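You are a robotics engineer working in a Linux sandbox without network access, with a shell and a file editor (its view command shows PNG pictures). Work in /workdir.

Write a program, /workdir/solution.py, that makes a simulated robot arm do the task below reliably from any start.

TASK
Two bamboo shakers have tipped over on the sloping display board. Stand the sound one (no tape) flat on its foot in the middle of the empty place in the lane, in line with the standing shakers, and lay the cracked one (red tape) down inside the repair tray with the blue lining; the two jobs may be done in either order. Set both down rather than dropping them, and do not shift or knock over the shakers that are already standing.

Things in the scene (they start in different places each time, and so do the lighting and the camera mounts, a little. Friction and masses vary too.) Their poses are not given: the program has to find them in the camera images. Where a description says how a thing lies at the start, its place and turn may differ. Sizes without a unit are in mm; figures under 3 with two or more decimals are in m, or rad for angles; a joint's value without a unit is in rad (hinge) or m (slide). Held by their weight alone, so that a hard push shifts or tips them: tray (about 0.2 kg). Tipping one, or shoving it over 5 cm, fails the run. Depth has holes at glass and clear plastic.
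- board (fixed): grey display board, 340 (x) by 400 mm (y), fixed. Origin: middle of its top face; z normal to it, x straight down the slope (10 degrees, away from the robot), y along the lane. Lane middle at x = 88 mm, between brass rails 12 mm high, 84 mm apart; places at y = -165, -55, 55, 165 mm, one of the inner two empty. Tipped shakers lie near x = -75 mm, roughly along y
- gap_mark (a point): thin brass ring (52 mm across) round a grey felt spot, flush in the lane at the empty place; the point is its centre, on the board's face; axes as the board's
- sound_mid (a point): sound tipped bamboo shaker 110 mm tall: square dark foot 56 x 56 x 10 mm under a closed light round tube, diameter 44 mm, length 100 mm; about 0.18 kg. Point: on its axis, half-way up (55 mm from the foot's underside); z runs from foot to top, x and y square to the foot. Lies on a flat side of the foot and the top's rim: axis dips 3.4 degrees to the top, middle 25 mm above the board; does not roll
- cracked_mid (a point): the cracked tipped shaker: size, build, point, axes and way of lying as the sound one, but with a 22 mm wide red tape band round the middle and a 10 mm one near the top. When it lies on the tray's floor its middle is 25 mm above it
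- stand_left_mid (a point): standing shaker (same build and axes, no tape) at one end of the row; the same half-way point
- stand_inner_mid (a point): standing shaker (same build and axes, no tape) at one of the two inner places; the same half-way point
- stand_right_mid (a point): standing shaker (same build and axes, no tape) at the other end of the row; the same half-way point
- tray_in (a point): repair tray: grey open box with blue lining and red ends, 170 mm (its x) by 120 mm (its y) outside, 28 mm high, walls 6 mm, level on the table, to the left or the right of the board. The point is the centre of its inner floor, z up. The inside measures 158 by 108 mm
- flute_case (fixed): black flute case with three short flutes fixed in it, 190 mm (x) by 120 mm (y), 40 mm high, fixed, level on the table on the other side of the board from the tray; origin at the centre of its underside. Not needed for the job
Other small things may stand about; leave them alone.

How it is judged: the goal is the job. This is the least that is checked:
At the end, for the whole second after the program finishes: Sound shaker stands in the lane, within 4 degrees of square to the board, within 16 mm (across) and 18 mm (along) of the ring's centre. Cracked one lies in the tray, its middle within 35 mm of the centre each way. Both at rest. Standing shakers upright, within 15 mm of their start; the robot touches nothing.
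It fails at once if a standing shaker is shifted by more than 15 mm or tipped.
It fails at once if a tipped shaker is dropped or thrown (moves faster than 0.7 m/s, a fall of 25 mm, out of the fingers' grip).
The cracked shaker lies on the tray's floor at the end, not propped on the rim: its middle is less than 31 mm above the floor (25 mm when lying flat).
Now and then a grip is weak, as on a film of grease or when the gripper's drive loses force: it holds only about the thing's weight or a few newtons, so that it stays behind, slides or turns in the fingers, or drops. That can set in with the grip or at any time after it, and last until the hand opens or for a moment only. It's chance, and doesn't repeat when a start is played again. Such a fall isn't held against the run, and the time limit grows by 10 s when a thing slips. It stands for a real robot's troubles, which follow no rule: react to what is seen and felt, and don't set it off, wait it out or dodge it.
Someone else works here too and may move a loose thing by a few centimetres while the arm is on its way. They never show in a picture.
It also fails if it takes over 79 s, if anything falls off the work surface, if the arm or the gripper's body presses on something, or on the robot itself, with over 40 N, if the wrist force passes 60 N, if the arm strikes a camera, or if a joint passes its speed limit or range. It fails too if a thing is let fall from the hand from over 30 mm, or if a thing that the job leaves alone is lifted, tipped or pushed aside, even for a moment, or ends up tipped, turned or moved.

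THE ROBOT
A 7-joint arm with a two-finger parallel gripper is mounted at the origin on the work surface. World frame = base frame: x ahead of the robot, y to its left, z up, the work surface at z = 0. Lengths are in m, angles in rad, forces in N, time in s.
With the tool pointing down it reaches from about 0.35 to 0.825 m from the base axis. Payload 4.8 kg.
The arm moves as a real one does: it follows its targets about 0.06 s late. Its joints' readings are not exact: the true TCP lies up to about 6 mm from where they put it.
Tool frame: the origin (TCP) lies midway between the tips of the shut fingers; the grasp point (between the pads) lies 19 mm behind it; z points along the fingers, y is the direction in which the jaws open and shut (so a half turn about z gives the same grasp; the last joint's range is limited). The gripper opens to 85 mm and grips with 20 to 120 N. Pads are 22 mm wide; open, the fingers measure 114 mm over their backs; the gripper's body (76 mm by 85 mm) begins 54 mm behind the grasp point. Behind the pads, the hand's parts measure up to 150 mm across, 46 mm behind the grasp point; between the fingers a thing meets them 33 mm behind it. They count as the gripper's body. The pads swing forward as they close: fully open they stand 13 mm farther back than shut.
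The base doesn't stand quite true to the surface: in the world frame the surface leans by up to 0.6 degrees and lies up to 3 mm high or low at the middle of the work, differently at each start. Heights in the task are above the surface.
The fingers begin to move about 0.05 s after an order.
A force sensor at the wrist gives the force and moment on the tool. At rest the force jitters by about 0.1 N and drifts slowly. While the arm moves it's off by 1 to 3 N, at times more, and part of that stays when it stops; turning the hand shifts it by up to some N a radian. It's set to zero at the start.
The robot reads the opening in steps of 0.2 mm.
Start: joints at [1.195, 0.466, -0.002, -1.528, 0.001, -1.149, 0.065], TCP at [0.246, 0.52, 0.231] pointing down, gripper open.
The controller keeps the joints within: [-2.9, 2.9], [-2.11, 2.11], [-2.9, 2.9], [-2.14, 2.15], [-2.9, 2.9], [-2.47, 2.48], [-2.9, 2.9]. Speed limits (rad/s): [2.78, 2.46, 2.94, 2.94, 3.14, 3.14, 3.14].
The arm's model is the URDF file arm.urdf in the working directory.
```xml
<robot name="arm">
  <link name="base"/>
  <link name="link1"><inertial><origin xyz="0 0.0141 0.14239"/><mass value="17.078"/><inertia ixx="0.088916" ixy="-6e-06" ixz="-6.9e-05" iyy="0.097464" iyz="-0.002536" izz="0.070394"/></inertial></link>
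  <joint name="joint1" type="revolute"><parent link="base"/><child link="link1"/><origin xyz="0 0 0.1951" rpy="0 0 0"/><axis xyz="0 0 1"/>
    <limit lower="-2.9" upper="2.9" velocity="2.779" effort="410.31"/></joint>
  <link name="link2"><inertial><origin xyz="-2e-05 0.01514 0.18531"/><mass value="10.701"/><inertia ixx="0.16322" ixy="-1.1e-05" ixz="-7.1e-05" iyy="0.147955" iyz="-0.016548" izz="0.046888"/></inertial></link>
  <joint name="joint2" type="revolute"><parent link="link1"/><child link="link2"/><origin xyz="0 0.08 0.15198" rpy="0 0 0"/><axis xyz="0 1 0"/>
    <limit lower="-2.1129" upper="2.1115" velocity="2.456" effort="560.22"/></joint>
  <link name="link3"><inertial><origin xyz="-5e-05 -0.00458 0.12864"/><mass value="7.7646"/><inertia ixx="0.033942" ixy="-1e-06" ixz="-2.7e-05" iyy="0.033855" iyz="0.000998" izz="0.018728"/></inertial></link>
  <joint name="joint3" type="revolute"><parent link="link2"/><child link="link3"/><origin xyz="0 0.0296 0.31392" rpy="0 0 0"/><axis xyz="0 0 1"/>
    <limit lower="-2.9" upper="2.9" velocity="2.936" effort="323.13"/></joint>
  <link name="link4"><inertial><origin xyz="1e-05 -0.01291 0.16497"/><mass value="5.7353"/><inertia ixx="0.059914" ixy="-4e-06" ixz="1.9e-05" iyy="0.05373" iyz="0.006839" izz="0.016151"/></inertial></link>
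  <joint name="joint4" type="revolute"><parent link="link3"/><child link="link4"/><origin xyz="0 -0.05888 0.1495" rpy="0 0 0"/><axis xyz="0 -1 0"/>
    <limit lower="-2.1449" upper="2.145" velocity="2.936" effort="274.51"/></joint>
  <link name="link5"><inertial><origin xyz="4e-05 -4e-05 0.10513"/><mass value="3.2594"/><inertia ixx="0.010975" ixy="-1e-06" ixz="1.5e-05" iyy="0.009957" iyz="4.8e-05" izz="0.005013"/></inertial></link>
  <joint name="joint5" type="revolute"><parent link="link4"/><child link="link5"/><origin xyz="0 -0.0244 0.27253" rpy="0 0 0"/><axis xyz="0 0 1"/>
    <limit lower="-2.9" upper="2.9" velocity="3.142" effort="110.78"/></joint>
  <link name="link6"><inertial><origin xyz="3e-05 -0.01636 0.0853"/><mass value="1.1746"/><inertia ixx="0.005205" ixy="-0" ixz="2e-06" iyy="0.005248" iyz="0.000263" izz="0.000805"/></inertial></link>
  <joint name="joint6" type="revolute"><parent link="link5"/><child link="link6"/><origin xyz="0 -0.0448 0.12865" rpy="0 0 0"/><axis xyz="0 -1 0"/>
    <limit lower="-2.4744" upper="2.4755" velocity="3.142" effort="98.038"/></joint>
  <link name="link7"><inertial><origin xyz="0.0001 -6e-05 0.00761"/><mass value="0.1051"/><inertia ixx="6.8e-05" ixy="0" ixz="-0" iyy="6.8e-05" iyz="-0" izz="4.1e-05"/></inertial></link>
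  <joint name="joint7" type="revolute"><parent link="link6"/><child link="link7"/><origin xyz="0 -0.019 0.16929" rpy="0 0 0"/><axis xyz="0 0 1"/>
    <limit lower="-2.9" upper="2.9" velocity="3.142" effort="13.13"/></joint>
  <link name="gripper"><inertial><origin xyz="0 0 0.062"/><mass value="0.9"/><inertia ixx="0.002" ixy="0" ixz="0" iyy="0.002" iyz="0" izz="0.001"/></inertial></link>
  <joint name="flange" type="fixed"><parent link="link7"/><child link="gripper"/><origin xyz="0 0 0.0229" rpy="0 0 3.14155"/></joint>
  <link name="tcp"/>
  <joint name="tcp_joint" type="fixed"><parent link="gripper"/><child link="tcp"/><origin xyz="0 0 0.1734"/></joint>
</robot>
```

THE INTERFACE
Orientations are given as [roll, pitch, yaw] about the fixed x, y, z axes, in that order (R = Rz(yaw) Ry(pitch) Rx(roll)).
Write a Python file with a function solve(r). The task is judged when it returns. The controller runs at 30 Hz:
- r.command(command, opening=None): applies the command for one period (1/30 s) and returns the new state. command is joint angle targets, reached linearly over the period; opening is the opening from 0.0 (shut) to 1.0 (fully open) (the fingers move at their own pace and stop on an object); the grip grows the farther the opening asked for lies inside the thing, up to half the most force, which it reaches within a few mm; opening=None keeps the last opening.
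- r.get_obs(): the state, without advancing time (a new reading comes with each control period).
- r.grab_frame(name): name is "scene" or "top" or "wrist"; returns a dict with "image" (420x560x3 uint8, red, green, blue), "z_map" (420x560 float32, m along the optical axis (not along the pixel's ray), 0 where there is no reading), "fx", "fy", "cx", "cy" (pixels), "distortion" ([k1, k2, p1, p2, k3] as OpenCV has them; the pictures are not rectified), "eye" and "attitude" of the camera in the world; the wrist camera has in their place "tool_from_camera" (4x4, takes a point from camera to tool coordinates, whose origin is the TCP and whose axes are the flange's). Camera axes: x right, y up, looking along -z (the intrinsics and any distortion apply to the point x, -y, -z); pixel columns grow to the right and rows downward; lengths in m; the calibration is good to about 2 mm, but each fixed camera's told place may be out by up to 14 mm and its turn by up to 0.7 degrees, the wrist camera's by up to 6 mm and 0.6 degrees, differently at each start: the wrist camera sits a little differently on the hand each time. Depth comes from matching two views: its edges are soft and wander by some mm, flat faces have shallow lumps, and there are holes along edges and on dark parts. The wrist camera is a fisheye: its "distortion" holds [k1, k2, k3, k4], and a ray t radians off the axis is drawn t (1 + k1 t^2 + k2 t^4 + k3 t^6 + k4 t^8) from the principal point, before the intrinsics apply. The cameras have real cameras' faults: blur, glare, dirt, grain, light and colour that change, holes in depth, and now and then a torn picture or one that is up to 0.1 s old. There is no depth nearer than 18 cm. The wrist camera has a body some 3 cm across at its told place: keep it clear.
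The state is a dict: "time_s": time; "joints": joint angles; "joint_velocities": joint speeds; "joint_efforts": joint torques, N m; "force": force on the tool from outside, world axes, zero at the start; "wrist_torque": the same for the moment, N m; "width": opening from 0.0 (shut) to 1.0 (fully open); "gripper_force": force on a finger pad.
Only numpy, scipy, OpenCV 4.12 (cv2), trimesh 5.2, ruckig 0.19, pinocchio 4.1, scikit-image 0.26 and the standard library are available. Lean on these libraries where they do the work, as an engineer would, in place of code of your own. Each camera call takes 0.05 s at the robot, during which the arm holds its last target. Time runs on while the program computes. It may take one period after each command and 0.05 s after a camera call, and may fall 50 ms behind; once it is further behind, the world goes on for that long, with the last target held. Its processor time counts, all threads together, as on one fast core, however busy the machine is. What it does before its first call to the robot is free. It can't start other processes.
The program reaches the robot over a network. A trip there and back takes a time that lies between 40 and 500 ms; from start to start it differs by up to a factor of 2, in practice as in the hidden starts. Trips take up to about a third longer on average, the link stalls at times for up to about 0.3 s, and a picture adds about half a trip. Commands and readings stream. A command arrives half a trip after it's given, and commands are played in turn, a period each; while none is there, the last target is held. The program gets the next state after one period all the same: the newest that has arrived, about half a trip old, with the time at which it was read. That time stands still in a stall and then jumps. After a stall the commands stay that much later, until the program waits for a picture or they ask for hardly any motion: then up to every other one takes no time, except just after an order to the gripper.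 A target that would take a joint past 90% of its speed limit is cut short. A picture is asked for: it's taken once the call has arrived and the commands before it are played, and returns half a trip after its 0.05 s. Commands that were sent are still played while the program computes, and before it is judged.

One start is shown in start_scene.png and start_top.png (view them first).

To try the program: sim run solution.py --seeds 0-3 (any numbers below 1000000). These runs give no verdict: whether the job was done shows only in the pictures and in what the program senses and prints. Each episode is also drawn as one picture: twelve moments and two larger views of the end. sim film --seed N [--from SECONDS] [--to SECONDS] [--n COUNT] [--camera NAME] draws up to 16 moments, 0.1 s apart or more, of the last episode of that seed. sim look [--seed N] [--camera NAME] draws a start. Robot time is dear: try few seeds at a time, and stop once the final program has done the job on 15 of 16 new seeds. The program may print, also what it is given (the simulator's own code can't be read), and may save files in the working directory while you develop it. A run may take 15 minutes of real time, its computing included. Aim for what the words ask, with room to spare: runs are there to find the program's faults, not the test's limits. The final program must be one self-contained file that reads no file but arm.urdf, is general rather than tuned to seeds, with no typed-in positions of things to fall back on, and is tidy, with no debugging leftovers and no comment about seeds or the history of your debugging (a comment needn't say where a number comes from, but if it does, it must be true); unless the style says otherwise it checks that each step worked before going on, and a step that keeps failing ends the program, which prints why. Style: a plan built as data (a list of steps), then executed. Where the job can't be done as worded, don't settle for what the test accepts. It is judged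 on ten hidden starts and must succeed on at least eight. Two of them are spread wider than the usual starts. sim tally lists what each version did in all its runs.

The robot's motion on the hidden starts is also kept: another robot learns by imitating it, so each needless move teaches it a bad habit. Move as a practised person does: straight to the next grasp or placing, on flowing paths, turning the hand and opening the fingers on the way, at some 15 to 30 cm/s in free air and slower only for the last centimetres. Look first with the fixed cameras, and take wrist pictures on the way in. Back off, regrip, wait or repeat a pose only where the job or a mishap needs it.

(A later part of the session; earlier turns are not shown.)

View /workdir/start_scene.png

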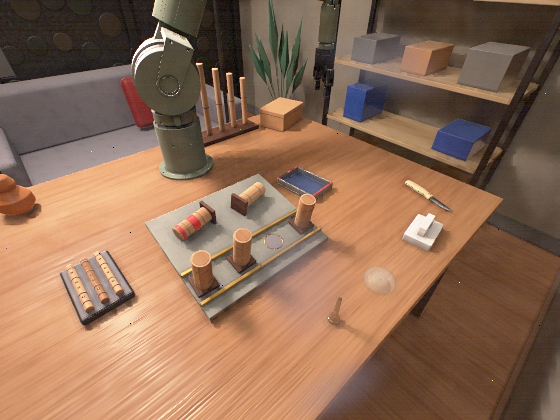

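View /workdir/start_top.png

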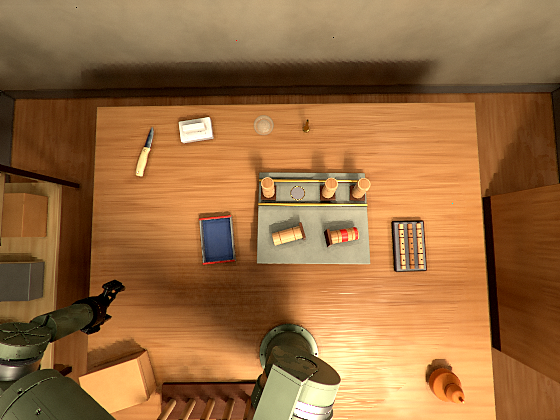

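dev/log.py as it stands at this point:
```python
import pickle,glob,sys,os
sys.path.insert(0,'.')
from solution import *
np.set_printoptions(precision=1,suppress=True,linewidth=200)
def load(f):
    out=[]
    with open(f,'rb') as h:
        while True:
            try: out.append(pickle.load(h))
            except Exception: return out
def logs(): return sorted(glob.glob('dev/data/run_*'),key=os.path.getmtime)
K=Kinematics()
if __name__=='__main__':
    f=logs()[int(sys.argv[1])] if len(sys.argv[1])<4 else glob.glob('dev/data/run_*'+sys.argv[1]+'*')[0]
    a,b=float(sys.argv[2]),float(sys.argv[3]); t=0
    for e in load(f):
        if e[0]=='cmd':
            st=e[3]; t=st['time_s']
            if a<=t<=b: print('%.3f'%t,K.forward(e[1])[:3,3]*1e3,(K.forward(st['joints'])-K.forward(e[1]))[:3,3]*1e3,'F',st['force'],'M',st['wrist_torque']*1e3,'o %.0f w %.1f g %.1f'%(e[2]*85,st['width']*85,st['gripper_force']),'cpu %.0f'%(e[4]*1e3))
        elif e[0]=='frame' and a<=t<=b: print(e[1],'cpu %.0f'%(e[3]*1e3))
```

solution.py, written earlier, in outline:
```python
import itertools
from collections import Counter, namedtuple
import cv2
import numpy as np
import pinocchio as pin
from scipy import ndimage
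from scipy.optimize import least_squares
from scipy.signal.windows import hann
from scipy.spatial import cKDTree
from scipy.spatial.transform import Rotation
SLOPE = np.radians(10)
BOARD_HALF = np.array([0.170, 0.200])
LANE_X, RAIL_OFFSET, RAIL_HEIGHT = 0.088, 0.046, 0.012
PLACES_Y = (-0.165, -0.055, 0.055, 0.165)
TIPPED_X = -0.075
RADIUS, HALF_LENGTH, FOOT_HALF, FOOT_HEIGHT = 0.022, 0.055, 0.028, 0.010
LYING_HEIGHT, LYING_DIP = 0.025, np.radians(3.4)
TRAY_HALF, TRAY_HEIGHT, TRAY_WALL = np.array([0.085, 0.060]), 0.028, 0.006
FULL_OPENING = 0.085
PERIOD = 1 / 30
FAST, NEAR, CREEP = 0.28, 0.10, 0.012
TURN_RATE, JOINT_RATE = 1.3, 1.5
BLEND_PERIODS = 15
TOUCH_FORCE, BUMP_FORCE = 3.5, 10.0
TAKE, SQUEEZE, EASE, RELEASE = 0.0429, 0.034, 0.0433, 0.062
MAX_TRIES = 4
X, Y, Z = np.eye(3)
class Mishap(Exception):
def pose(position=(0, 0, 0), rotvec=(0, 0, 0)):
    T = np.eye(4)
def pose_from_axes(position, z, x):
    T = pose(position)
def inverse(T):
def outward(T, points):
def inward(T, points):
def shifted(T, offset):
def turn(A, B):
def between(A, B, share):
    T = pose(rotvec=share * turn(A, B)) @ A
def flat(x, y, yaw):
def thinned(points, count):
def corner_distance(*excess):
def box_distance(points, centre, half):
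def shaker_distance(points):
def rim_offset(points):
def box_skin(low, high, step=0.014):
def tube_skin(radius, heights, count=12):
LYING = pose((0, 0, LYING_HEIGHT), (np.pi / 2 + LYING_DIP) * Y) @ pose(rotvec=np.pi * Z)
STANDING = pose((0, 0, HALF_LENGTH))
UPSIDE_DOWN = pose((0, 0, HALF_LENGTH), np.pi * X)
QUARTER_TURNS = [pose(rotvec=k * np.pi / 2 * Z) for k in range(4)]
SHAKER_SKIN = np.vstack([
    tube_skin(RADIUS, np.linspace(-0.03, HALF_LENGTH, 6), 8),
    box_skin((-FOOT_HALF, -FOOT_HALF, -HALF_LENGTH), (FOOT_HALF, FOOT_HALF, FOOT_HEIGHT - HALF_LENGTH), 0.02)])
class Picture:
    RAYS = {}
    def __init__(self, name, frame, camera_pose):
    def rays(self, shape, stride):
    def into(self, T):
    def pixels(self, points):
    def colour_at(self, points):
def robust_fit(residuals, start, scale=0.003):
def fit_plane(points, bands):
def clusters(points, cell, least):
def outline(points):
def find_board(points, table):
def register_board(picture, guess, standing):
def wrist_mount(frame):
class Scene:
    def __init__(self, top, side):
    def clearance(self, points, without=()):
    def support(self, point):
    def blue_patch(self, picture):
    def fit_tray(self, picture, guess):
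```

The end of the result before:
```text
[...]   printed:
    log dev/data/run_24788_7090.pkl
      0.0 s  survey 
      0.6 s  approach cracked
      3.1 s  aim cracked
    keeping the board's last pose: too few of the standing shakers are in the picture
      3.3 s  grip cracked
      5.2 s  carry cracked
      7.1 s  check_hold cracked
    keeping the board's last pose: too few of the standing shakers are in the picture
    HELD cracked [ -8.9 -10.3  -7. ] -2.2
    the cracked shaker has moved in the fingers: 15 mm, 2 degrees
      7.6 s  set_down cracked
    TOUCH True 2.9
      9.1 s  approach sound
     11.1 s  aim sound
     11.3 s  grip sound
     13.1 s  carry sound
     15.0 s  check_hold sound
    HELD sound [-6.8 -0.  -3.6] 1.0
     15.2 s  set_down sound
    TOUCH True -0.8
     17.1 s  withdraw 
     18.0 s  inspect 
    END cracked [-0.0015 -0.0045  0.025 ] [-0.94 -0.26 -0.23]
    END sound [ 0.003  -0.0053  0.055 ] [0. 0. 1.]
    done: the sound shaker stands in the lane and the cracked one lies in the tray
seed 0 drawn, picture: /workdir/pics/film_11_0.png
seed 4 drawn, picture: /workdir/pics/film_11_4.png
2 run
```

```bash
cd /workdir; cat > dev/replay.py <<'E'
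# replay a recorded run's frames through the current perception code, with overlays
import sys; sys.path.insert(0,'dev')
from log import *
import solution as S
def draw(p,sc,z=1.5,held=None):
    im=cv2.resize(p.image[:,:,::-1],None,fx=z,fy=z,interpolation=cv2.INTER_CUBIC)
    def dots(P,c):
        for u in (p.pixels(P)+.5)*z:
            if np.abs(u).max()<1e4: cv2.circle(im,(int(u[0]),int(u[1])),1,c,-1)
    sk=np.vstack([tube_skin(RADIUS,[.055],24),box_skin((-.028,-.028,-.055),(.028,.028,-.045),.014)])
    for n,T in sc.shakers.items(): dots(outward(T,sk),(0,255,0) if n=='sound' else (255,0,255))
    if held is not None: dots(outward(held,sk),(255,255,0))
    r=box_skin((-.082,-.057,.022),(.082,.057,.023),.01); dots(outward(sc.tray,r[np.abs(rim_offset(r))<1e-3]),(0,255,255))
    dots(tube_skin(.026,[0],16)+[*sc.gap,0],(255,0,0))
    for s in sc.standing: dots(tube_skin(.022,[.11],16)+[*s,0],(255,0,0))
    return im
def frames(f):
    L=load(f); return [(e[1],e[2],L[i+1][1]) for i,e in enumerate(L) if e[0]=='frame' and i+1<len(L)]
def fixed(n,f):
    return Picture(n,f,pose(f['eye'],Rotation.from_euler('xyz',f['attitude']).as_rotvec()))
def show(T): return np.r_[T[:3,3]*1e3,Rotation.from_matrix(T[:3,:3]).as_euler('xyz',degrees=True)]
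if __name__=='__main__':
  rows=[]
  for f in logs()[-2:]:
    F=frames(f); sc=Scene(fixed(*F[0][:2]),fixed(*F[1][:2])); M=wrist_mount(F[2][1]); print('first',show(sc.board),(M-F[2][1]['tool_from_camera'])[:3,3]*1e3); row=[];dz=[]
    for n,fr,st in F[3:]:
        if n!='wrist': continue
        p=Picture(n,fr,K.forward(st['joints'])@M)
        try: sc.board=register_board(p,sc.board,sc.standing); print('  board',show(sc.board))
        except Mishap as e: print('  ',e)
        p.into(sc.board); row.append(draw(p,sc,1.1))
        im=np.zeros((420,560,3),np.uint8); h=p.points[:,2] if len(row)!=2 else inward(sc.tray,p.points)[:,2]*3
        col=cv2.applyColorMap(np.clip((h+.03)/.15*255,0,255).astype(np.uint8)[:,None],cv2.COLORMAP_TURBO)[:,0]
        for u,c in zip(p.pixels(p.points),col): cv2.circle(im,(int(u[0]),int(u[1])),2,tuple(map(int,c)),-1)
        dz.append(cv2.resize(im,None,fx=1.1,fy=1.1))
        if len(row)==2:
            P=inward(sc.tray,p.points); r=rim_offset(P); print('  floor',np.median(P[r<-.02,2])*1e3,'table',np.median(P[(r>.02)&(r<.05)&(P[:,2]<.015),2])*1e3,'rim',np.percentile(P[abs(r)<.006,2],80)*1e3)
    rows+=[np.hstack(row[:3]),np.hstack(dz[:3])]
  cv2.imwrite('dev/a.png',np.vstack(rows))
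E
python dev/replay.py
```

View /workdir/dev/a.png

View /workdir/pics/film_11_4.png

```text
first [562.8 -74.   54.1  -0.1  10.4  -6.4] [0. 0. 0.]
   too few of the standing shakers are in the picture
   too few of the standing shakers are in the picture
  floor -0.45945666261637635 table -7.313601815851349 rim 11.382310101898778
  board [572.1 -82.   53.5  -0.7  10.4  -7. ]
first [559.8 -51.2  63.6   0.6  10.2  -4. ] [ 0. -2.  0.]
  board [557.7 -59.3  56.5  -0.2  10.3  -3.4]
   too few of the standing shakers are in the picture
  floor 4.863831213628023 table -2.5382705152462472 rim 26.41194644980071
  board [560.2 -55.7  60.9  -0.2  10.   -3.9]
```

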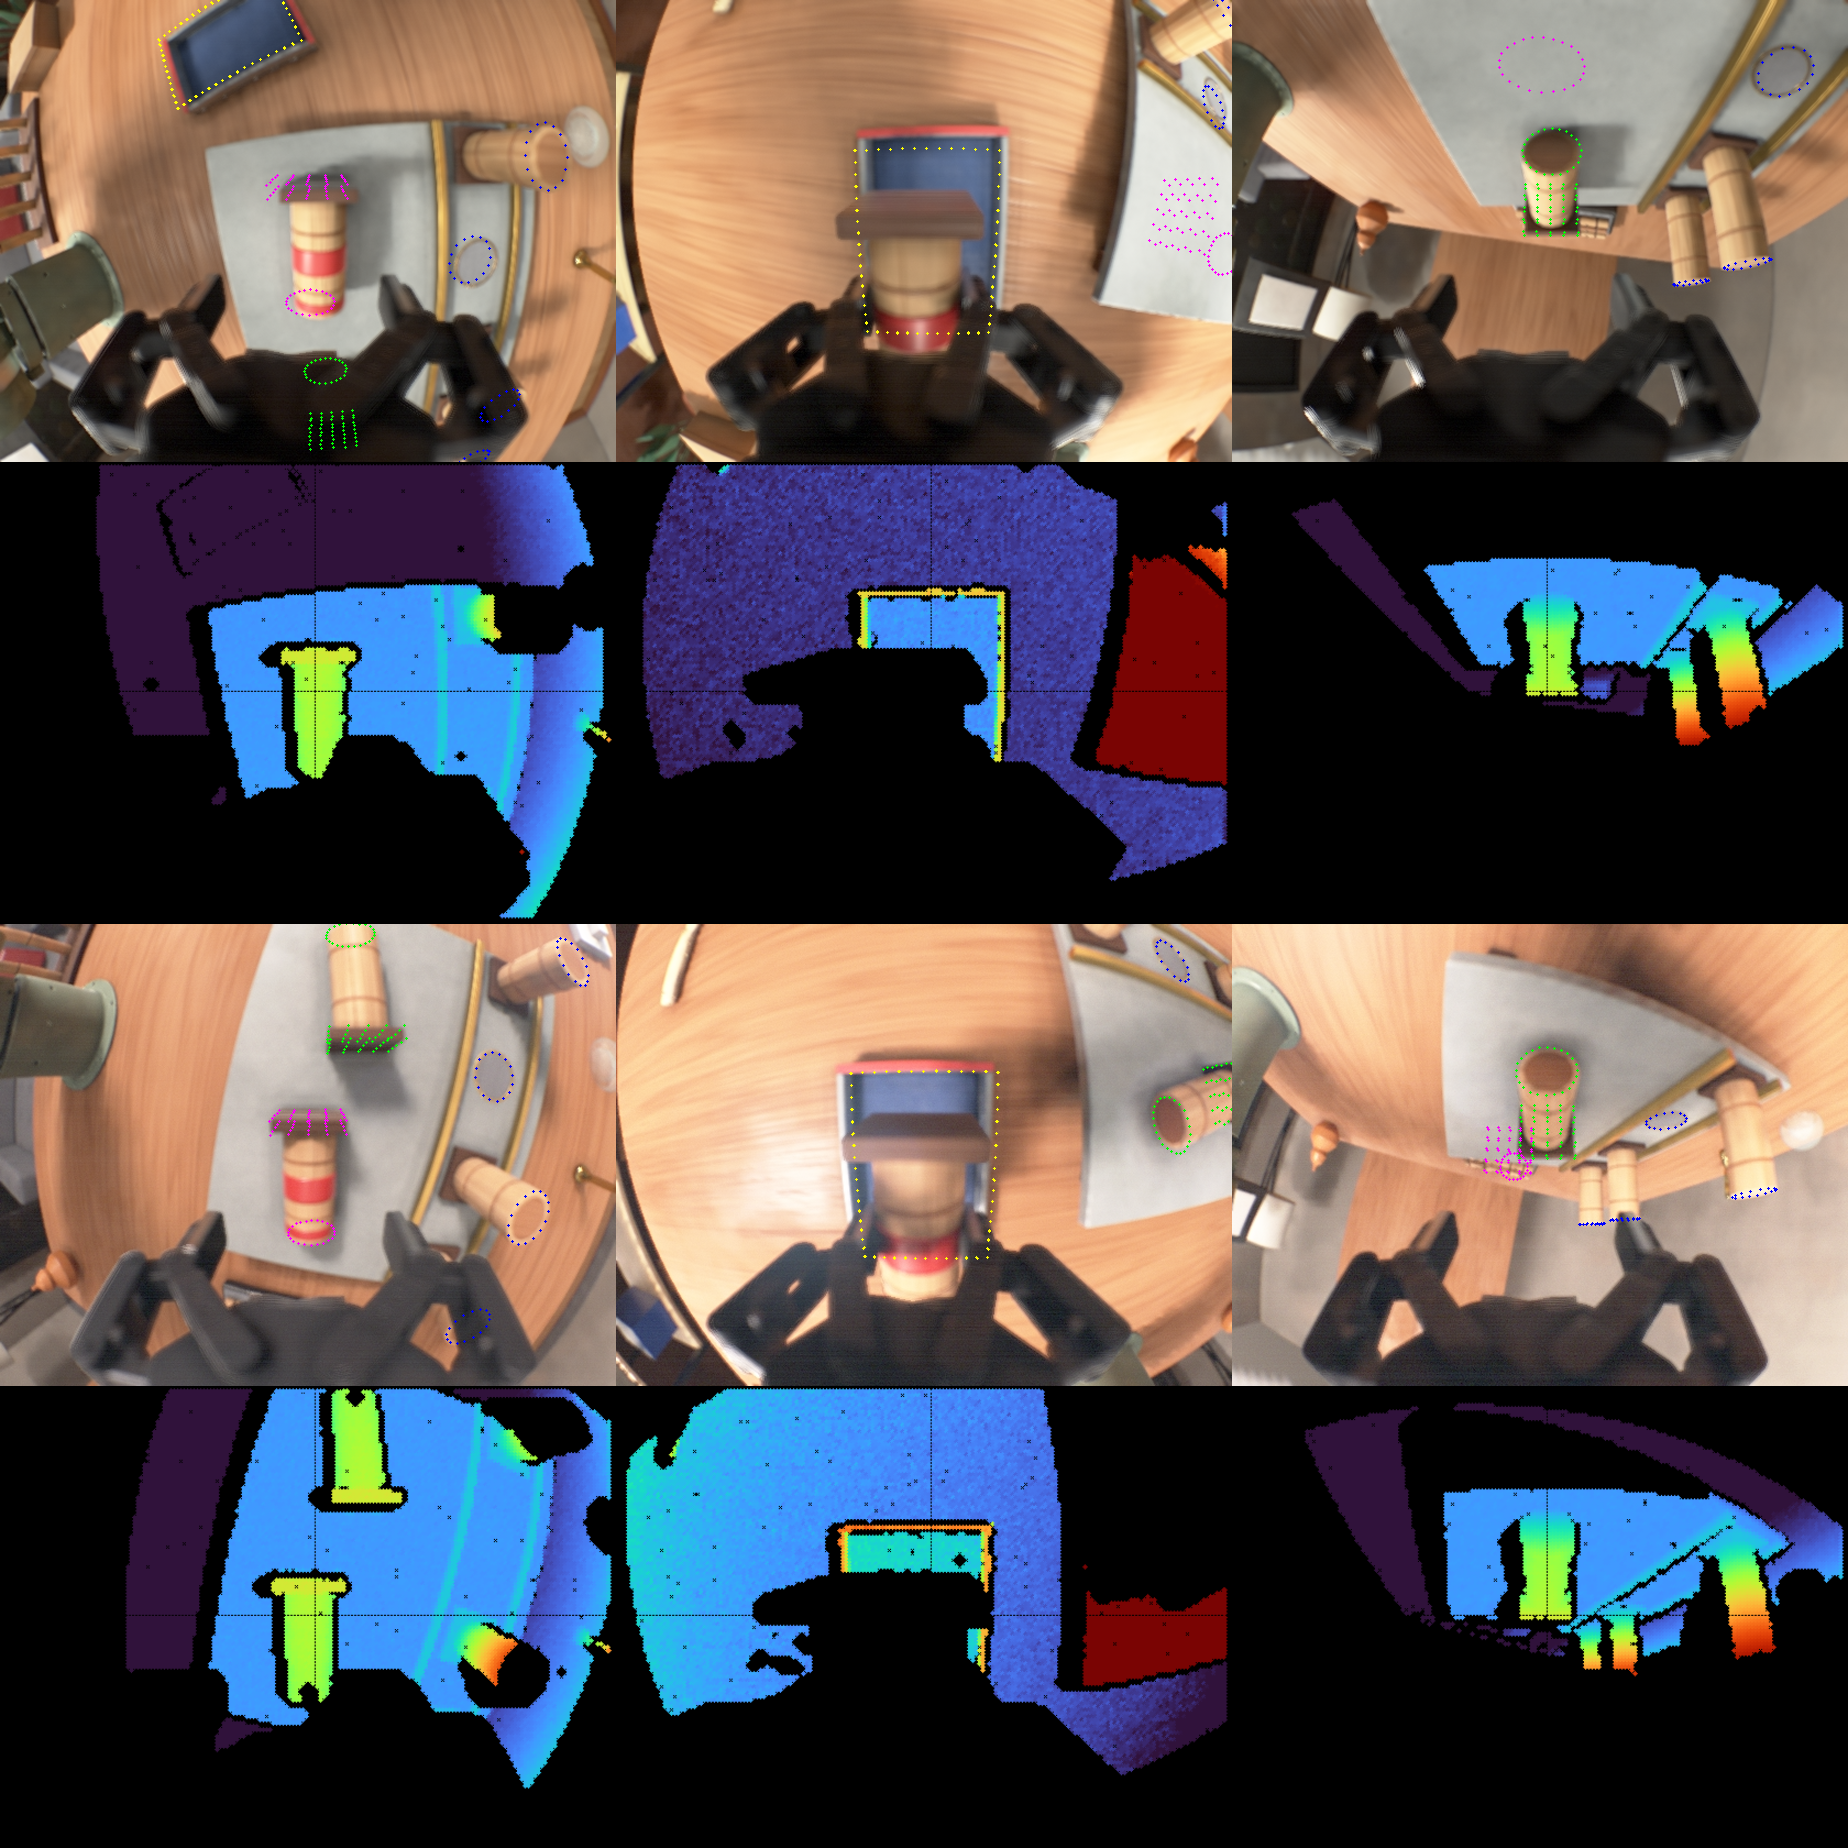

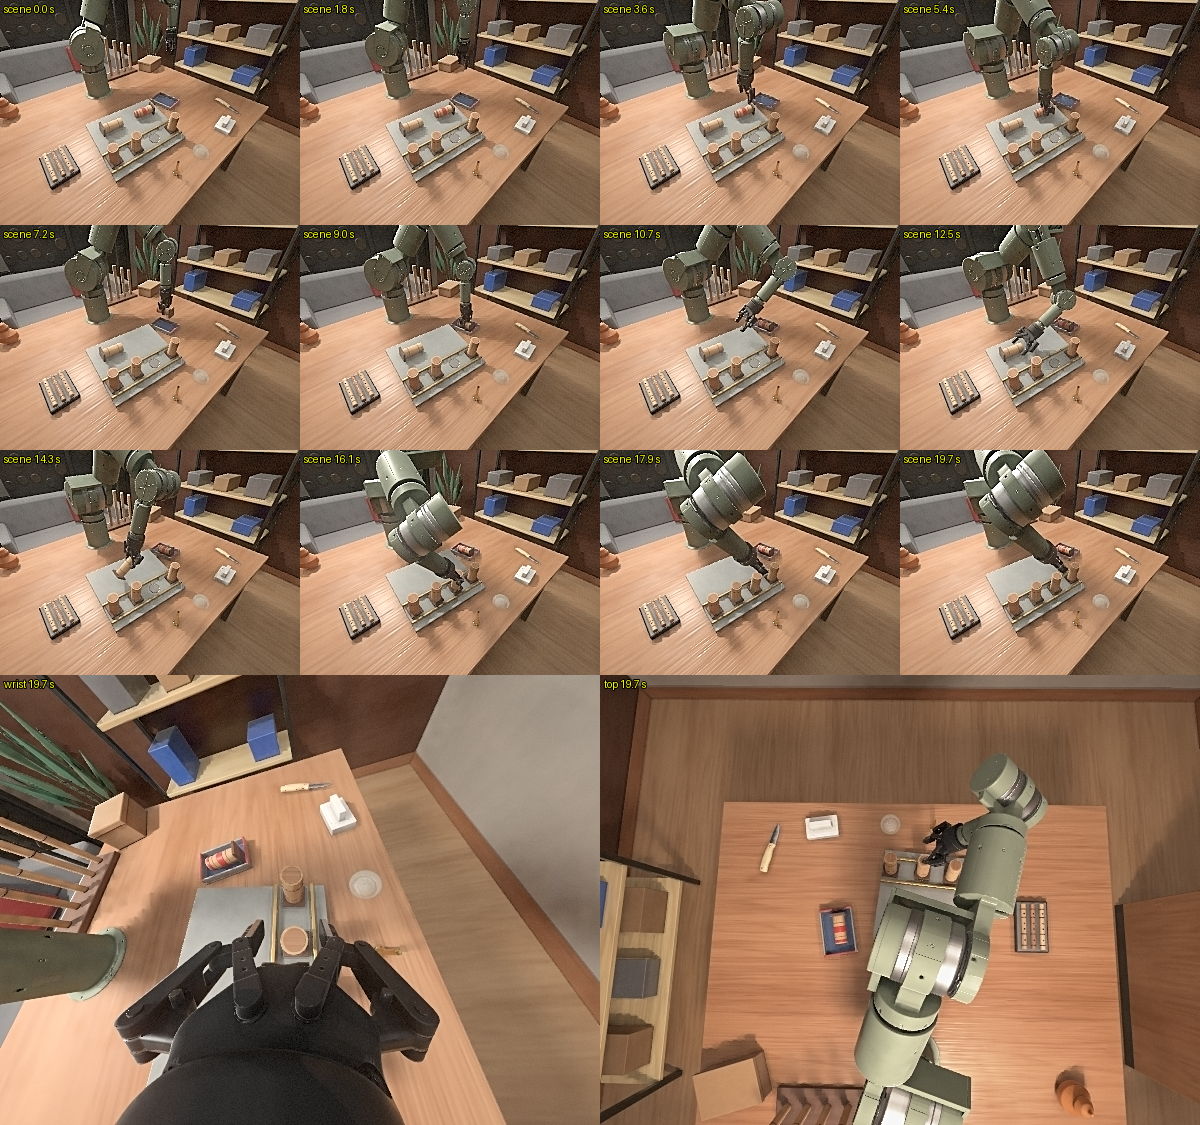

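```bash
cd /workdir; python dev/log.py 7089 18.2 20.2 | cut -c1-140; echo; python dev/log.py 7089 14.0 15.5 | cut -c1-140;  python - <<'E'
import sys; sys.path.insert(0,'dev')
from replay import *
rows=[]
for f in logs()[-2:]:
    F=frames(f); rows.append(np.hstack([cv2.resize(fr['image'][80:320,120:440,::-1],None,fx=1.9,fy=1.9) for n,fr,st in F[3:] if n=='scene']))
cv2.imwrite('dev/a.png',np.vstack(rows))
E
```

View /workdir/dev/a.png

```text
18.208 [665.    1.3 126. ] [2.5 1.5 8.9] F [-1.4 -0.4 -1.2] M [-555.9  -48.9   28.7] o 43 w 43.5 g 14.4 cpu 0
18.242 [664.9   1.3 125.1] [2.6 0.8 9.5] F [-1.5 -0.9 -1.4] M [-585.8  -71.7   25.2] o 43 w 43.5 g 14.4 cpu 0
18.275 [664.7   1.3 124.3] [2.8 0.1 9.6] F [ 0.1 -0.4 -0.9] M [-594.2 -105.1    2.4] o 43 w 43.5 g 14.4 cpu 1
18.308 [664.6   1.3 123.7] [ 2.8 -0.4  9.4] F [ 0.1 -0.5 -0.8] M [-603.1  -89.3    5.7] o 43 w 43.5 g 14.4 cpu 0
18.342 [664.5   1.3 123.2] [ 2.4 -0.6  9. ] F [-0.4 -0.4 -0.5] M [-600.6  -95.    15.7] o 43 w 43.5 g 14.4 cpu 0
18.375 [664.5   1.3 122.8] [ 2.  -0.7  8.5] F [-0.1  0.2 -0.6] M [-602.9  -65.    24. ] o 43 w 43.5 g 14.4 cpu 0
18.417 [664.4   1.3 122.4] [ 1.7 -0.6  8. ] F [-0.9  0.1 -0.8] M [-595.2  -68.9   16.8] o 43 w 43.5 g 14.4 cpu 1
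18.442 [664.3   1.3 122. ] [ 1.6 -0.6  8. ] F [-0.9  0.2 -0.9] M [-597.   -71.1   22.7] o 43 w 43.5 g 14.4 cpu 1
18.483 [664.3   1.3 121.6] [ 1.6 -0.5  7.9] F [-0.3 -0.3 -1.3] M [-580.6  -74.2   15.3] o 43 w 43.5 g 14.4 cpu 0
18.508 [664.2   1.3 121.2] [ 1.8 -0.5  8.1] F [-0.4  0.1 -0.9] M [-573.   -67.5   14.8] o 43 w 43.5 g 14.4 cpu 0
18.542 [664.1   1.3 120.8] [ 2.  -0.5  8.3] F [-0.4  0.1 -0.3] M [-571.6  -85.4   -3.6] o 43 w 43.5 g 14.4 cpu 0
18.575 [664.1   1.3 120.4] [ 2.1 -0.5  8.2] F [-0.4  0.2 -0.4] M [-585.4  -78.3    2.3] o 43 w 43.5 g 14.4 cpu 0
18.608 [664.    1.3 120. ] [ 2.2 -0.5  8.1] F [-0.4  0.6 -1.1] M [-592.7  -95.8    3.9] o 43 w 43.5 g 14.4 cpu 0
18.650 [664.    1.3 119.6] [ 2.1 -0.5  7.4] F [-0.6  0.4 -1.5] M [-562.1  -91.2   -3.9] o 43 w 43.5 g 14.4 cpu 0
18.675 [663.9   1.3 119.2] [ 2.1 -0.4  7.1] F [ 0.   0.2 -1. ] M [-575.2  -92.8    1.4] o 43 w 43.5 g 14.4 cpu 0
18.708 [663.8   1.4 118.8] [ 1.8 -0.3  6.4] F [-0.1  0.2 -0.9] M [-570.6  -79.2   20.6] o 43 w 43.5 g 14.4 cpu 0
18.742 [663.8   1.4 118.4] [ 1.5 -0.3  5.5] F [-0.5 -0.2 -0.4] M [-601.6  -77.1    3.8] o 43 w 43.5 g 14.4 cpu 0
18.783 [663.7   1.4 118. ] [ 1.1 -0.2  4.4] F [-0.2  0.3 -0.4] M [-590.2  -80.7   11. ] o 43 w 43.5 g 14.4 cpu 0
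18.808 [663.6   1.4 117.6] [ 0.9 -0.1  4. ] F [ 0.2  1.3 -0.9] M [-585.3  -84.9    2.6] o 43 w 43.5 g 14.4 cpu 0
18.850 [663.6   1.4 117.2] [ 0.6 -0.1  3. ] F [-0.5  0.5 -1.5] M [-608.6  -83.1    3.2] o 43 w 43.5 g 14.4 cpu 0
18.875 [663.5   1.4 116.8] [ 0.4 -0.   2.7] F [-0.2  0.6 -1.4] M [-601.   -92.1   11.8] o 43 w 43.5 g 14.4 cpu 0
18.908 [663.4   1.4 116.4] [0.3 0.  2.3] F [ 0.3 -0.2 -1.4] M [-606.7  -88.7   -0.8] o 43 w 43.5 g 14.4 cpu 0
18.942 [663.4   1.4 116.1] [0.2 0.1 2. ] F [ 0.1  0.2 -1.3] M [-594.7  -80.4    0.2] o 43 w 43.5 g 14.4 cpu 0
18.967 [663.3   1.4 115.7] [0.2 0.1 2. ] F [-0.2 -0.  -1.6] M [-590.9  -94.7    2.3] o 43 w 43.5 g 14.4 cpu 0
19.017 [663.2   1.4 115.3] [0.1 0.  1.7] F [-0.3 -0.5 -1.5] M [-595.5  -83.4    5.3] o 43 w 43.5 g 14.4 cpu 0
19.042 [663.2   1.4 114.9] [0.2 0.  1.9] F [-0.4 -0.3 -1.2] M [-602.9 -101.2    8.3] o 43 w 43.5 g 14.4 cpu 0
19.075 [663.1   1.4 114.5] [0.3 0.  2. ] F [-0.4 -0.3 -1.5] M [-584.9 -105.1    1.9] o 43 w 43.5 g 14.4 cpu 0
19.100 [663.    1.4 114.1] [ 0.3 -0.   2.3] F [-0.1 -0.2 -1. ] M [-592.8  -90.8   -0.6] o 43 w 43.5 g 14.4 cpu 1
19.142 [663.    1.4 113.7] [0.4 0.  2.4] F [-0.3 -0.2 -1. ] M [-601.9  -70.9    6. ] o 43 w 43.5 g 14.4 cpu 0
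19.175 [662.9   1.4 113.3] [ 0.5 -0.   2.6] F [-0.4  0.3 -0.9] M [-584.5  -95.3    4.8] o 43 w 43.5 g 14.4 cpu 0
19.208 [662.8   1.4 112.9] [ 0.5 -0.   2.7] F [-0.5  0.3 -0.8] M [-588.4  -96.5    3.2] o 43 w 43.5 g 14.4 cpu 0
19.242 [662.8   1.4 112.5] [ 0.6 -0.   2.8] F [-0.7  0.3 -1. ] M [-578.5  -82.9    5.1] o 43 w 43.5 g 14.4 cpu 0
19.275 [662.7   1.4 112.1] [ 0.6 -0.1  2.9] F [-0.6  0.1 -1.1] M [-572.9  -83.2    9.7] o 43 w 43.5 g 14.4 cpu 0
19.308 [662.6   1.4 111.7] [ 0.6 -0.1  2.8] F [-0.8 -0.  -1.3] M [-581.3  -95.1    3.5] o 43 w 43.5 g 14.4 cpu 0
19.350 [662.5   1.4 111.3] [ 0.6 -0.   2.7] F [-0.5 -0.3 -1.9] M [-596.4  -87.3    9.6] o 43 w 43.5 g 14.4 cpu 0
19.375 [662.5   1.4 110.9] [ 0.5 -0.1  2.8] F [-0.7 -0.3 -1.8] M [-601.9  -83.2   21. ] o 43 w 43.5 g 14.4 cpu 0
19.408 [662.4   1.4 110.5] [ 0.5 -0.   2.7] F [-0.5 -0.1 -1.6] M [-588.3  -88.9   13.5] o 43 w 43.5 g 14.4 cpu 0
19.442 [662.3   1.4 110.1] [0.6 0.1 2.7] F [ 3.8  0.1 10.5] M [ 785.4 -326.2 -486.6] o 43 w 43.5 g 14.5 cpu 0
19.475 [662.3   1.4 110.1] [0.8 0.3 2.5] F [ 3.3 -0.9  7.7] M [ 267.9 -360.6 -360.5] o 62 w 43.5 g 13.4 cpu 0
19.517 [662.3   1.4 110.1] [0.9 0.2 2.2] F [ 4.9 -2.  11.4] M [ 582.2 -428.6 -496.4] o 62 w 43.5 g 13.3 cpu 0
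19.550 [662.3   1.4 110.1] [1.1 0.3 2. ] F [ 4.5 -2.5 18.6] M [1328.4 -299.2 -411.1] o 62 w 43.5 g 13.7 cpu 0
19.575 [662.3   1.4 110.1] [1.1 0.3 1.9] F [ 3.3 -3.3 23.7] M [1724.6  -14.2 -262.2] o 62 w 43.5 g 13.9 cpu 0
19.608 [662.3   1.4 110.1] [1.1 0.3 1.9] F [ 3.7 -2.7 24. ] M [1852.7 -200.9 -328.8] o 62 w 43.5 g 14.0 cpu 0
19.642 [662.3   1.4 110.1] [1.1 0.3 1.9] F [ 3.3 -2.5 25.9] M [2068.7 -100.3 -277. ] o 62 w 43.5 g 14.1 cpu 0
19.675 [662.3   1.4 110.1] [1.1 0.2 1.4] F [-0.4  0.3 -0.7] M [-450.3  -51.2   -1.2] o 62 w 47.0 g 0.0 cpu 0
19.708 [662.3   1.4 110.1] [1.  0.2 1.1] F [-0.1 -0.3  0.9] M [-408.5  -72.3    3.6] o 62 w 51.7 g 0.0 cpu 0
19.742 [662.3   1.4 110.2] [0.7 0.3 0.7] F [-0.6  0.1  0.5] M [-415.   -51.3   -0.8] o 62 w 56.4 g 0.0 cpu 3
19.775 [662.4   1.4 110.4] [0.3 0.4 0.2] F [-0.3  0.1  0.4] M [-424.8  -44.7    4.4] o 62 w 60.8 g 0.0 cpu 0
19.808 [662.5   1.4 111. ] [ 0.   0.5 -0.6] F [-0.3 -0.1  0.2] M [-419.9  -42.1    1.6] o 62 w 62.0 g 0.0 cpu 0
19.842 [662.7   1.4 112.1] [-0.3  0.6 -1.9] F [-0.6 -0.1 -0.1] M [-412.5  -42.5   -2.2] o 62 w 62.0 g 0.0 cpu 0
19.875 [663.1   1.4 114. ] [-0.7  0.6 -3.9] F [-0.6 -0.2  0. ] M [-413.2  -45.3   14.4] o 62 w 62.0 g 0.0 cpu 0
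19.908 [663.6   1.4 116.9] [-1.3  0.7 -6.9] F [-0.3 -0.1  0.3] M [-426.2  -53.3    6.1] o 62 w 62.0 g 0.0 cpu 0
19.942 [664.4   1.3 120.9] [ -2.1   0.7 -11. ] F [-0.3  0.   0.3] M [-434.4  -41.3    5.3] o 62 w 62.0 g 0.0 cpu 0
19.975 [665.4   1.3 126.1] [ -3.1   0.8 -16.1] F [-0.3 -0.1  0.3] M [-415.   -57.4    1.2] o 62 w 62.0 g 0.0 cpu 0
20.017 [666.6   1.2 132.4] [ -4.3   0.9 -22.3] F [-0.3  0.1  0.2] M [-421.8  -55.5    9.7] o 62 w 62.0 g 0.0 cpu 0
20.050 [668.    1.2 139.6] [ -5.7   1.1 -29.6] F [-0.3  0.   0.2] M [-428.7  -56.5    1.3] o 62 w 62.0 g 0.0 cpu 0
20.075 [669.4   1.1 147.6] [ -7.3   1.2 -37.7] F [ 1.   0.1 -0.3] M [-438.3  -98.4  -50.9] o 62 w 62.0 g 0.0 cpu 0
20.108 [671.    1.  156.3] [-10.1   1.6 -45.7] F [ 0.8 -1.2 -0.8] M [-469.9  -60.9   -6.7] o 62 w 62.0 g 0.0 cpu 0
20.142 [672.6   1.  165.2] [-13.4   2.1 -52.9] F [-0.4 -1.  -1.3] M [-475.7  -47.2   31.6] o 62 w 62.0 g 0.0 cpu 0
20.175 [674.3   0.9 174.4] [-16.    2.5 -58.7] F [-1.5 -0.8 -0.6] M [-480.   -29.4   38.4] o 62 w 62.0 g 0.0 cpu 0

14.008 [491.9  55.8 104.6] [ 1.6  4.1 18.2] F [-1.  -1.2  0. ] M [568.6  55.1  -0.1] o 85 w 85.0 g 0.0 cpu 0
14.042 [491.5  55.3 101.6] [ 1.4  3.2 16.8] F [-0.9  0.2 -1. ] M [568.3  79.9 -21. ] o 85 w 85.0 g 0.0 cpu 0
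14.083 [491.1  54.8  98.9] [ 1.3  2.5 15.2] F [-0.9  0.1  0.7] M [571.6  67.2 -18.3] o 85 w 85.0 g 0.0 cpu 0
14.108 [490.8  54.4  96.4] [ 1.5  2.6 15.4] F [-0.5 -0.2  0. ] M [558.9  69.3 -29.3] o 85 w 85.0 g 0.0 cpu 0
14.142 [490.5  54.   94.4] [ 1.7  2.5 14.8] F [-0.5  0.5 -1. ] M [567.   58.8  -2.4] o 85 w 85.0 g 0.0 cpu 0
14.175 [490.2  53.8  92.7] [ 1.9  2.6 14.1] F [-0.9  0.4 -0.1] M [547.5  73.3 -12.8] o 85 w 85.0 g 0.0 cpu 0
14.208 [490.   53.5  91.5] [ 2.1  2.6 13.1] F [-0.  -0.1 -0.4] M [556.2  55.5  -5. ] o 85 w 85.0 g 0.0 cpu 0
14.250 [489.9  53.4  90.6] [ 2.2  2.4 11.3] F [-0.1 -0.4 -0.8] M [547.4  64.  -13.4] o 85 w 85.0 g 0.0 cpu 0
14.275 [489.8  53.3  90. ] [ 2.2  2.2 10.3] F [-0.5 -0.7 -0.7] M [545.2  75.9  -4.2] o 85 w 85.0 g 0.0 cpu 0
14.308 [489.8  53.2  89.7] [1.9 1.8 8.5] F [-0.8  0.4 -0.1] M [550.5  62.7 -12.4] o 85 w 85.0 g 0.0 cpu 0
14.342 [489.7  53.2  89.6] [1.6 1.3 6.7] F [-0.4 -0.2 -0.4] M [547.  69.  -5.] o 85 w 85.0 g 0.0 cpu 0
14.375 [489.7  53.2  89.5] [1.2 0.8 4.9] F [-0.3 -1.1 -0.3] M [551.5  81.  -14.7] o 85 w 85.0 g 0.0 cpu 0
14.408 [489.7  53.2  89.5] [0.8 0.2 3.3] F [ 0.3 -0.9 -0.8] M [554.2  50.7  -6.5] o 85 w 85.0 g 0.0 cpu 0
14.450 [489.7  53.2  89.5] [ 0.4 -0.3  1.7] F [-0.6 -0.1 -1.2] M [556.5  69.7 -10.1] o 43 w 85.0 g 0.0 cpu 0
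14.475 [489.7  53.2  89.5] [ 0.2 -0.6  1. ] F [-0.5 -0.3 -0.7] M [547.9  70.5 -23.2] o 43 w 85.0 g 0.0 cpu 0
14.508 [489.7  53.2  89.5] [-0.1 -0.9  0.4] F [-0.6 -0.2 -0. ] M [563.   69.1  -1.7] o 43 w 85.0 g 0.0 cpu 0
14.542 [489.7  53.2  89.5] [-0.1 -1.   0. ] F [-0.6 -0.4 -0.7] M [565.   70.1 -25.9] o 43 w 85.0 g 0.0 cpu 0
14.583 [489.7  53.2  89.5] [-0.1 -1.  -0.1] F [-0.7 -0.3 -0.8] M [534.8  72.9 -27.8] o 43 w 85.0 g 0.0 cpu 0
14.608 [489.7  53.2  89.5] [-0.1 -1.  -0.1] F [-0.7 -0.4 -0.5] M [558.   63.4  -4.8] o 43 w 85.0 g 0.0 cpu 0
14.642 [489.7  53.2  89.5] [-0.2 -1.  -0.1] F [-0.7 -0.5 -0.7] M [542.6  58.3 -21.7] o 43 w 81.5 g 0.0 cpu 0
14.675 [489.7  53.2  89.5] [-0.1 -1.  -0.1] F [-0.7 -0.4 -0.7] M [543.2  71.8 -17.2] o 43 w 77.3 g 0.0 cpu 0
14.708 [489.7  53.2  89.5] [-0.1 -1.  -0.1] F [-0.7 -0.4 -0.6] M [538.3  62.2 -15.5] o 43 w 72.8 g 0.0 cpu 0
14.742 [489.7  53.2  89.5] [-0.1 -1.  -0.1] F [-0.7 -0.4 -0.7] M [553.2  60.2 -15.6] o 43 w 68.4 g 0.0 cpu 0
14.775 [489.7  53.2  89.5] [-0.1 -1.  -0.1] F [-0.7 -0.3 -0.7] M [551.7  72.2  -2. ] o 43 w 63.7 g 0.0 cpu 0
14.808 [489.7  53.2  89.5] [-0.1 -1.1 -0.1] F [-0.6 -0.3 -0.6] M [550.5  57.4 -12.3] o 43 w 58.7 g 0.0 cpu 0
14.842 [489.7  53.2  89.5] [-0.1 -1.  -0.1] F [-0.8 -0.5 -0.6] M [565.7  53.2 -15.3] o 43 w 53.8 g 0.0 cpu 0
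14.875 [489.7  53.2  89.5] [-0.2 -0.9 -0.1] F [-0.6 -0.7 -0.8] M [560.6  54.2  -9.6] o 43 w 48.9 g 0.0 cpu 0
14.917 [489.7  53.2  89.5] [-0.2 -0.7 -0.3] F [ 0.5 -0.3  1.3] M [250.5 -32.1 109.3] o 43 w 43.7 g 6.9 cpu 0
14.942 [489.7  53.2  89.5] [-0.2 -0.6 -0.3] F [ 0.5 -2.1  4.3] M [-344.9 -142.1  144.9] o 43 w 43.2 g 17.0 cpu 0
14.983 [489.7  53.2  89.5] [-0.2 -0.5 -0.3] F [ 0.9 -2.1  5.5] M [-565.4 -196.6  182.9] o 43 w 43.2 g 17.9 cpu 0
15.017 [489.7  53.2  89.5] [-0.2 -0.6 -0.3] F [ 0.8 -1.9  5.7] M [-537.9 -198.8  184.4] o 43 w 43.2 g 17.9 cpu 0
15.042 [489.7  53.2  89.6] [-0.2 -0.6 -0.4] F [ 0.9 -1.9  5.6] M [-552.2 -196.5  189.7] o 43 w 43.2 g 17.9 cpu 4
15.067 [489.8  53.2  89.8] [-0.3 -0.6 -0.6] F [ 0.9 -1.9  5.6] M [-544.5 -195.4  190.7] o 43 w 43.2 g 17.9 cpu 0
15.108 [489.9  53.2  90.3] [-0.4 -0.6 -1.1] F [ 1.  -1.9  5.6] M [-548.7 -205.7  186.5] o 43 w 43.2 g 17.9 cpu 0
15.142 [490.1  53.2  91.5] [-0.6 -0.6 -2.3] F [ 0.9 -1.8  5.6] M [-540.5 -192.6  190.9] o 43 w 43.2 g 17.9 cpu 0
15.175 [490.5  53.2  93.4] [-1.  -0.5 -4.2] F [ 0.9 -1.9  5.7] M [-542.6 -194.4  188.2] o 34 w 43.2 g 17.9 cpu 0
15.208 [491.1  53.2  96.3] [-1.6 -0.6 -7.1] F [ 0.9 -1.9  5.6] M [-547.  -197.9  188.5] o 34 w 43.2 g 17.9 cpu 0
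15.250 [491.9  53.2 100.3] [ -2.4  -0.6 -11.1] F [ 0.9 -1.9  5.7] M [-545.3 -188.5  187.8] o 34 w 43.2 g 17.9 cpu 0
15.275 [492.9  53.2 105.2] [ -3.4  -0.6 -16. ] F [ 1.  -2.   5.7] M [-549.4 -189.4  186.9] o 34 w 43.2 g 17.9 cpu 0
15.308 [494.1  53.1 110.8] [ -4.5  -0.5 -21.6] F [ 0.6 -2.   4.8] M [-464.4 -171.1  174.4] o 34 w 43.2 g 17.9 cpu 0
15.350 [495.4  52.9 116.9] [ -5.8  -0.3 -27.4] F [-0.  -0.9 -0.7] M [490.   28.8  27.8] o 34 w 42.8 g 33.0 cpu 0
15.375 [496.9  52.5 122.9] [ -7.1   0.2 -33.1] F [-0.5 -1.1 -2.3] M [817.8 109.2 -37. ] o 34 w 42.3 g 60.5 cpu 0
15.408 [498.4  52.  128.5] [ -8.3   0.8 -37.5] F [-0.4 -0.3 -2.7] M [994.2 110.    3.9] o 34 w 42.3 g 60.6 cpu 0
15.450 [499.9  51.2 133.3] [ -9.7   0.7 -38.3] F [-0.1  0.9 -2.4] M [934.1 124.1 -41.1] o 34 w 42.3 g 60.6 cpu 0
15.467 [501.5  50.2 137.2] [-11.1   1.2 -39.9] F [-1.2 -0.1 -3.3] M [912.  131.7 -56.4] o 34 w 42.3 g 60.6 cpu 0
15.500 [503.2  49.1 140.1] [-12.2   1.4 -37.7] F [-0.4 -0.7 -1.6] M [871.6 103.3 -26.7] o 34 w 42.3 g 60.6 cpu 0
```

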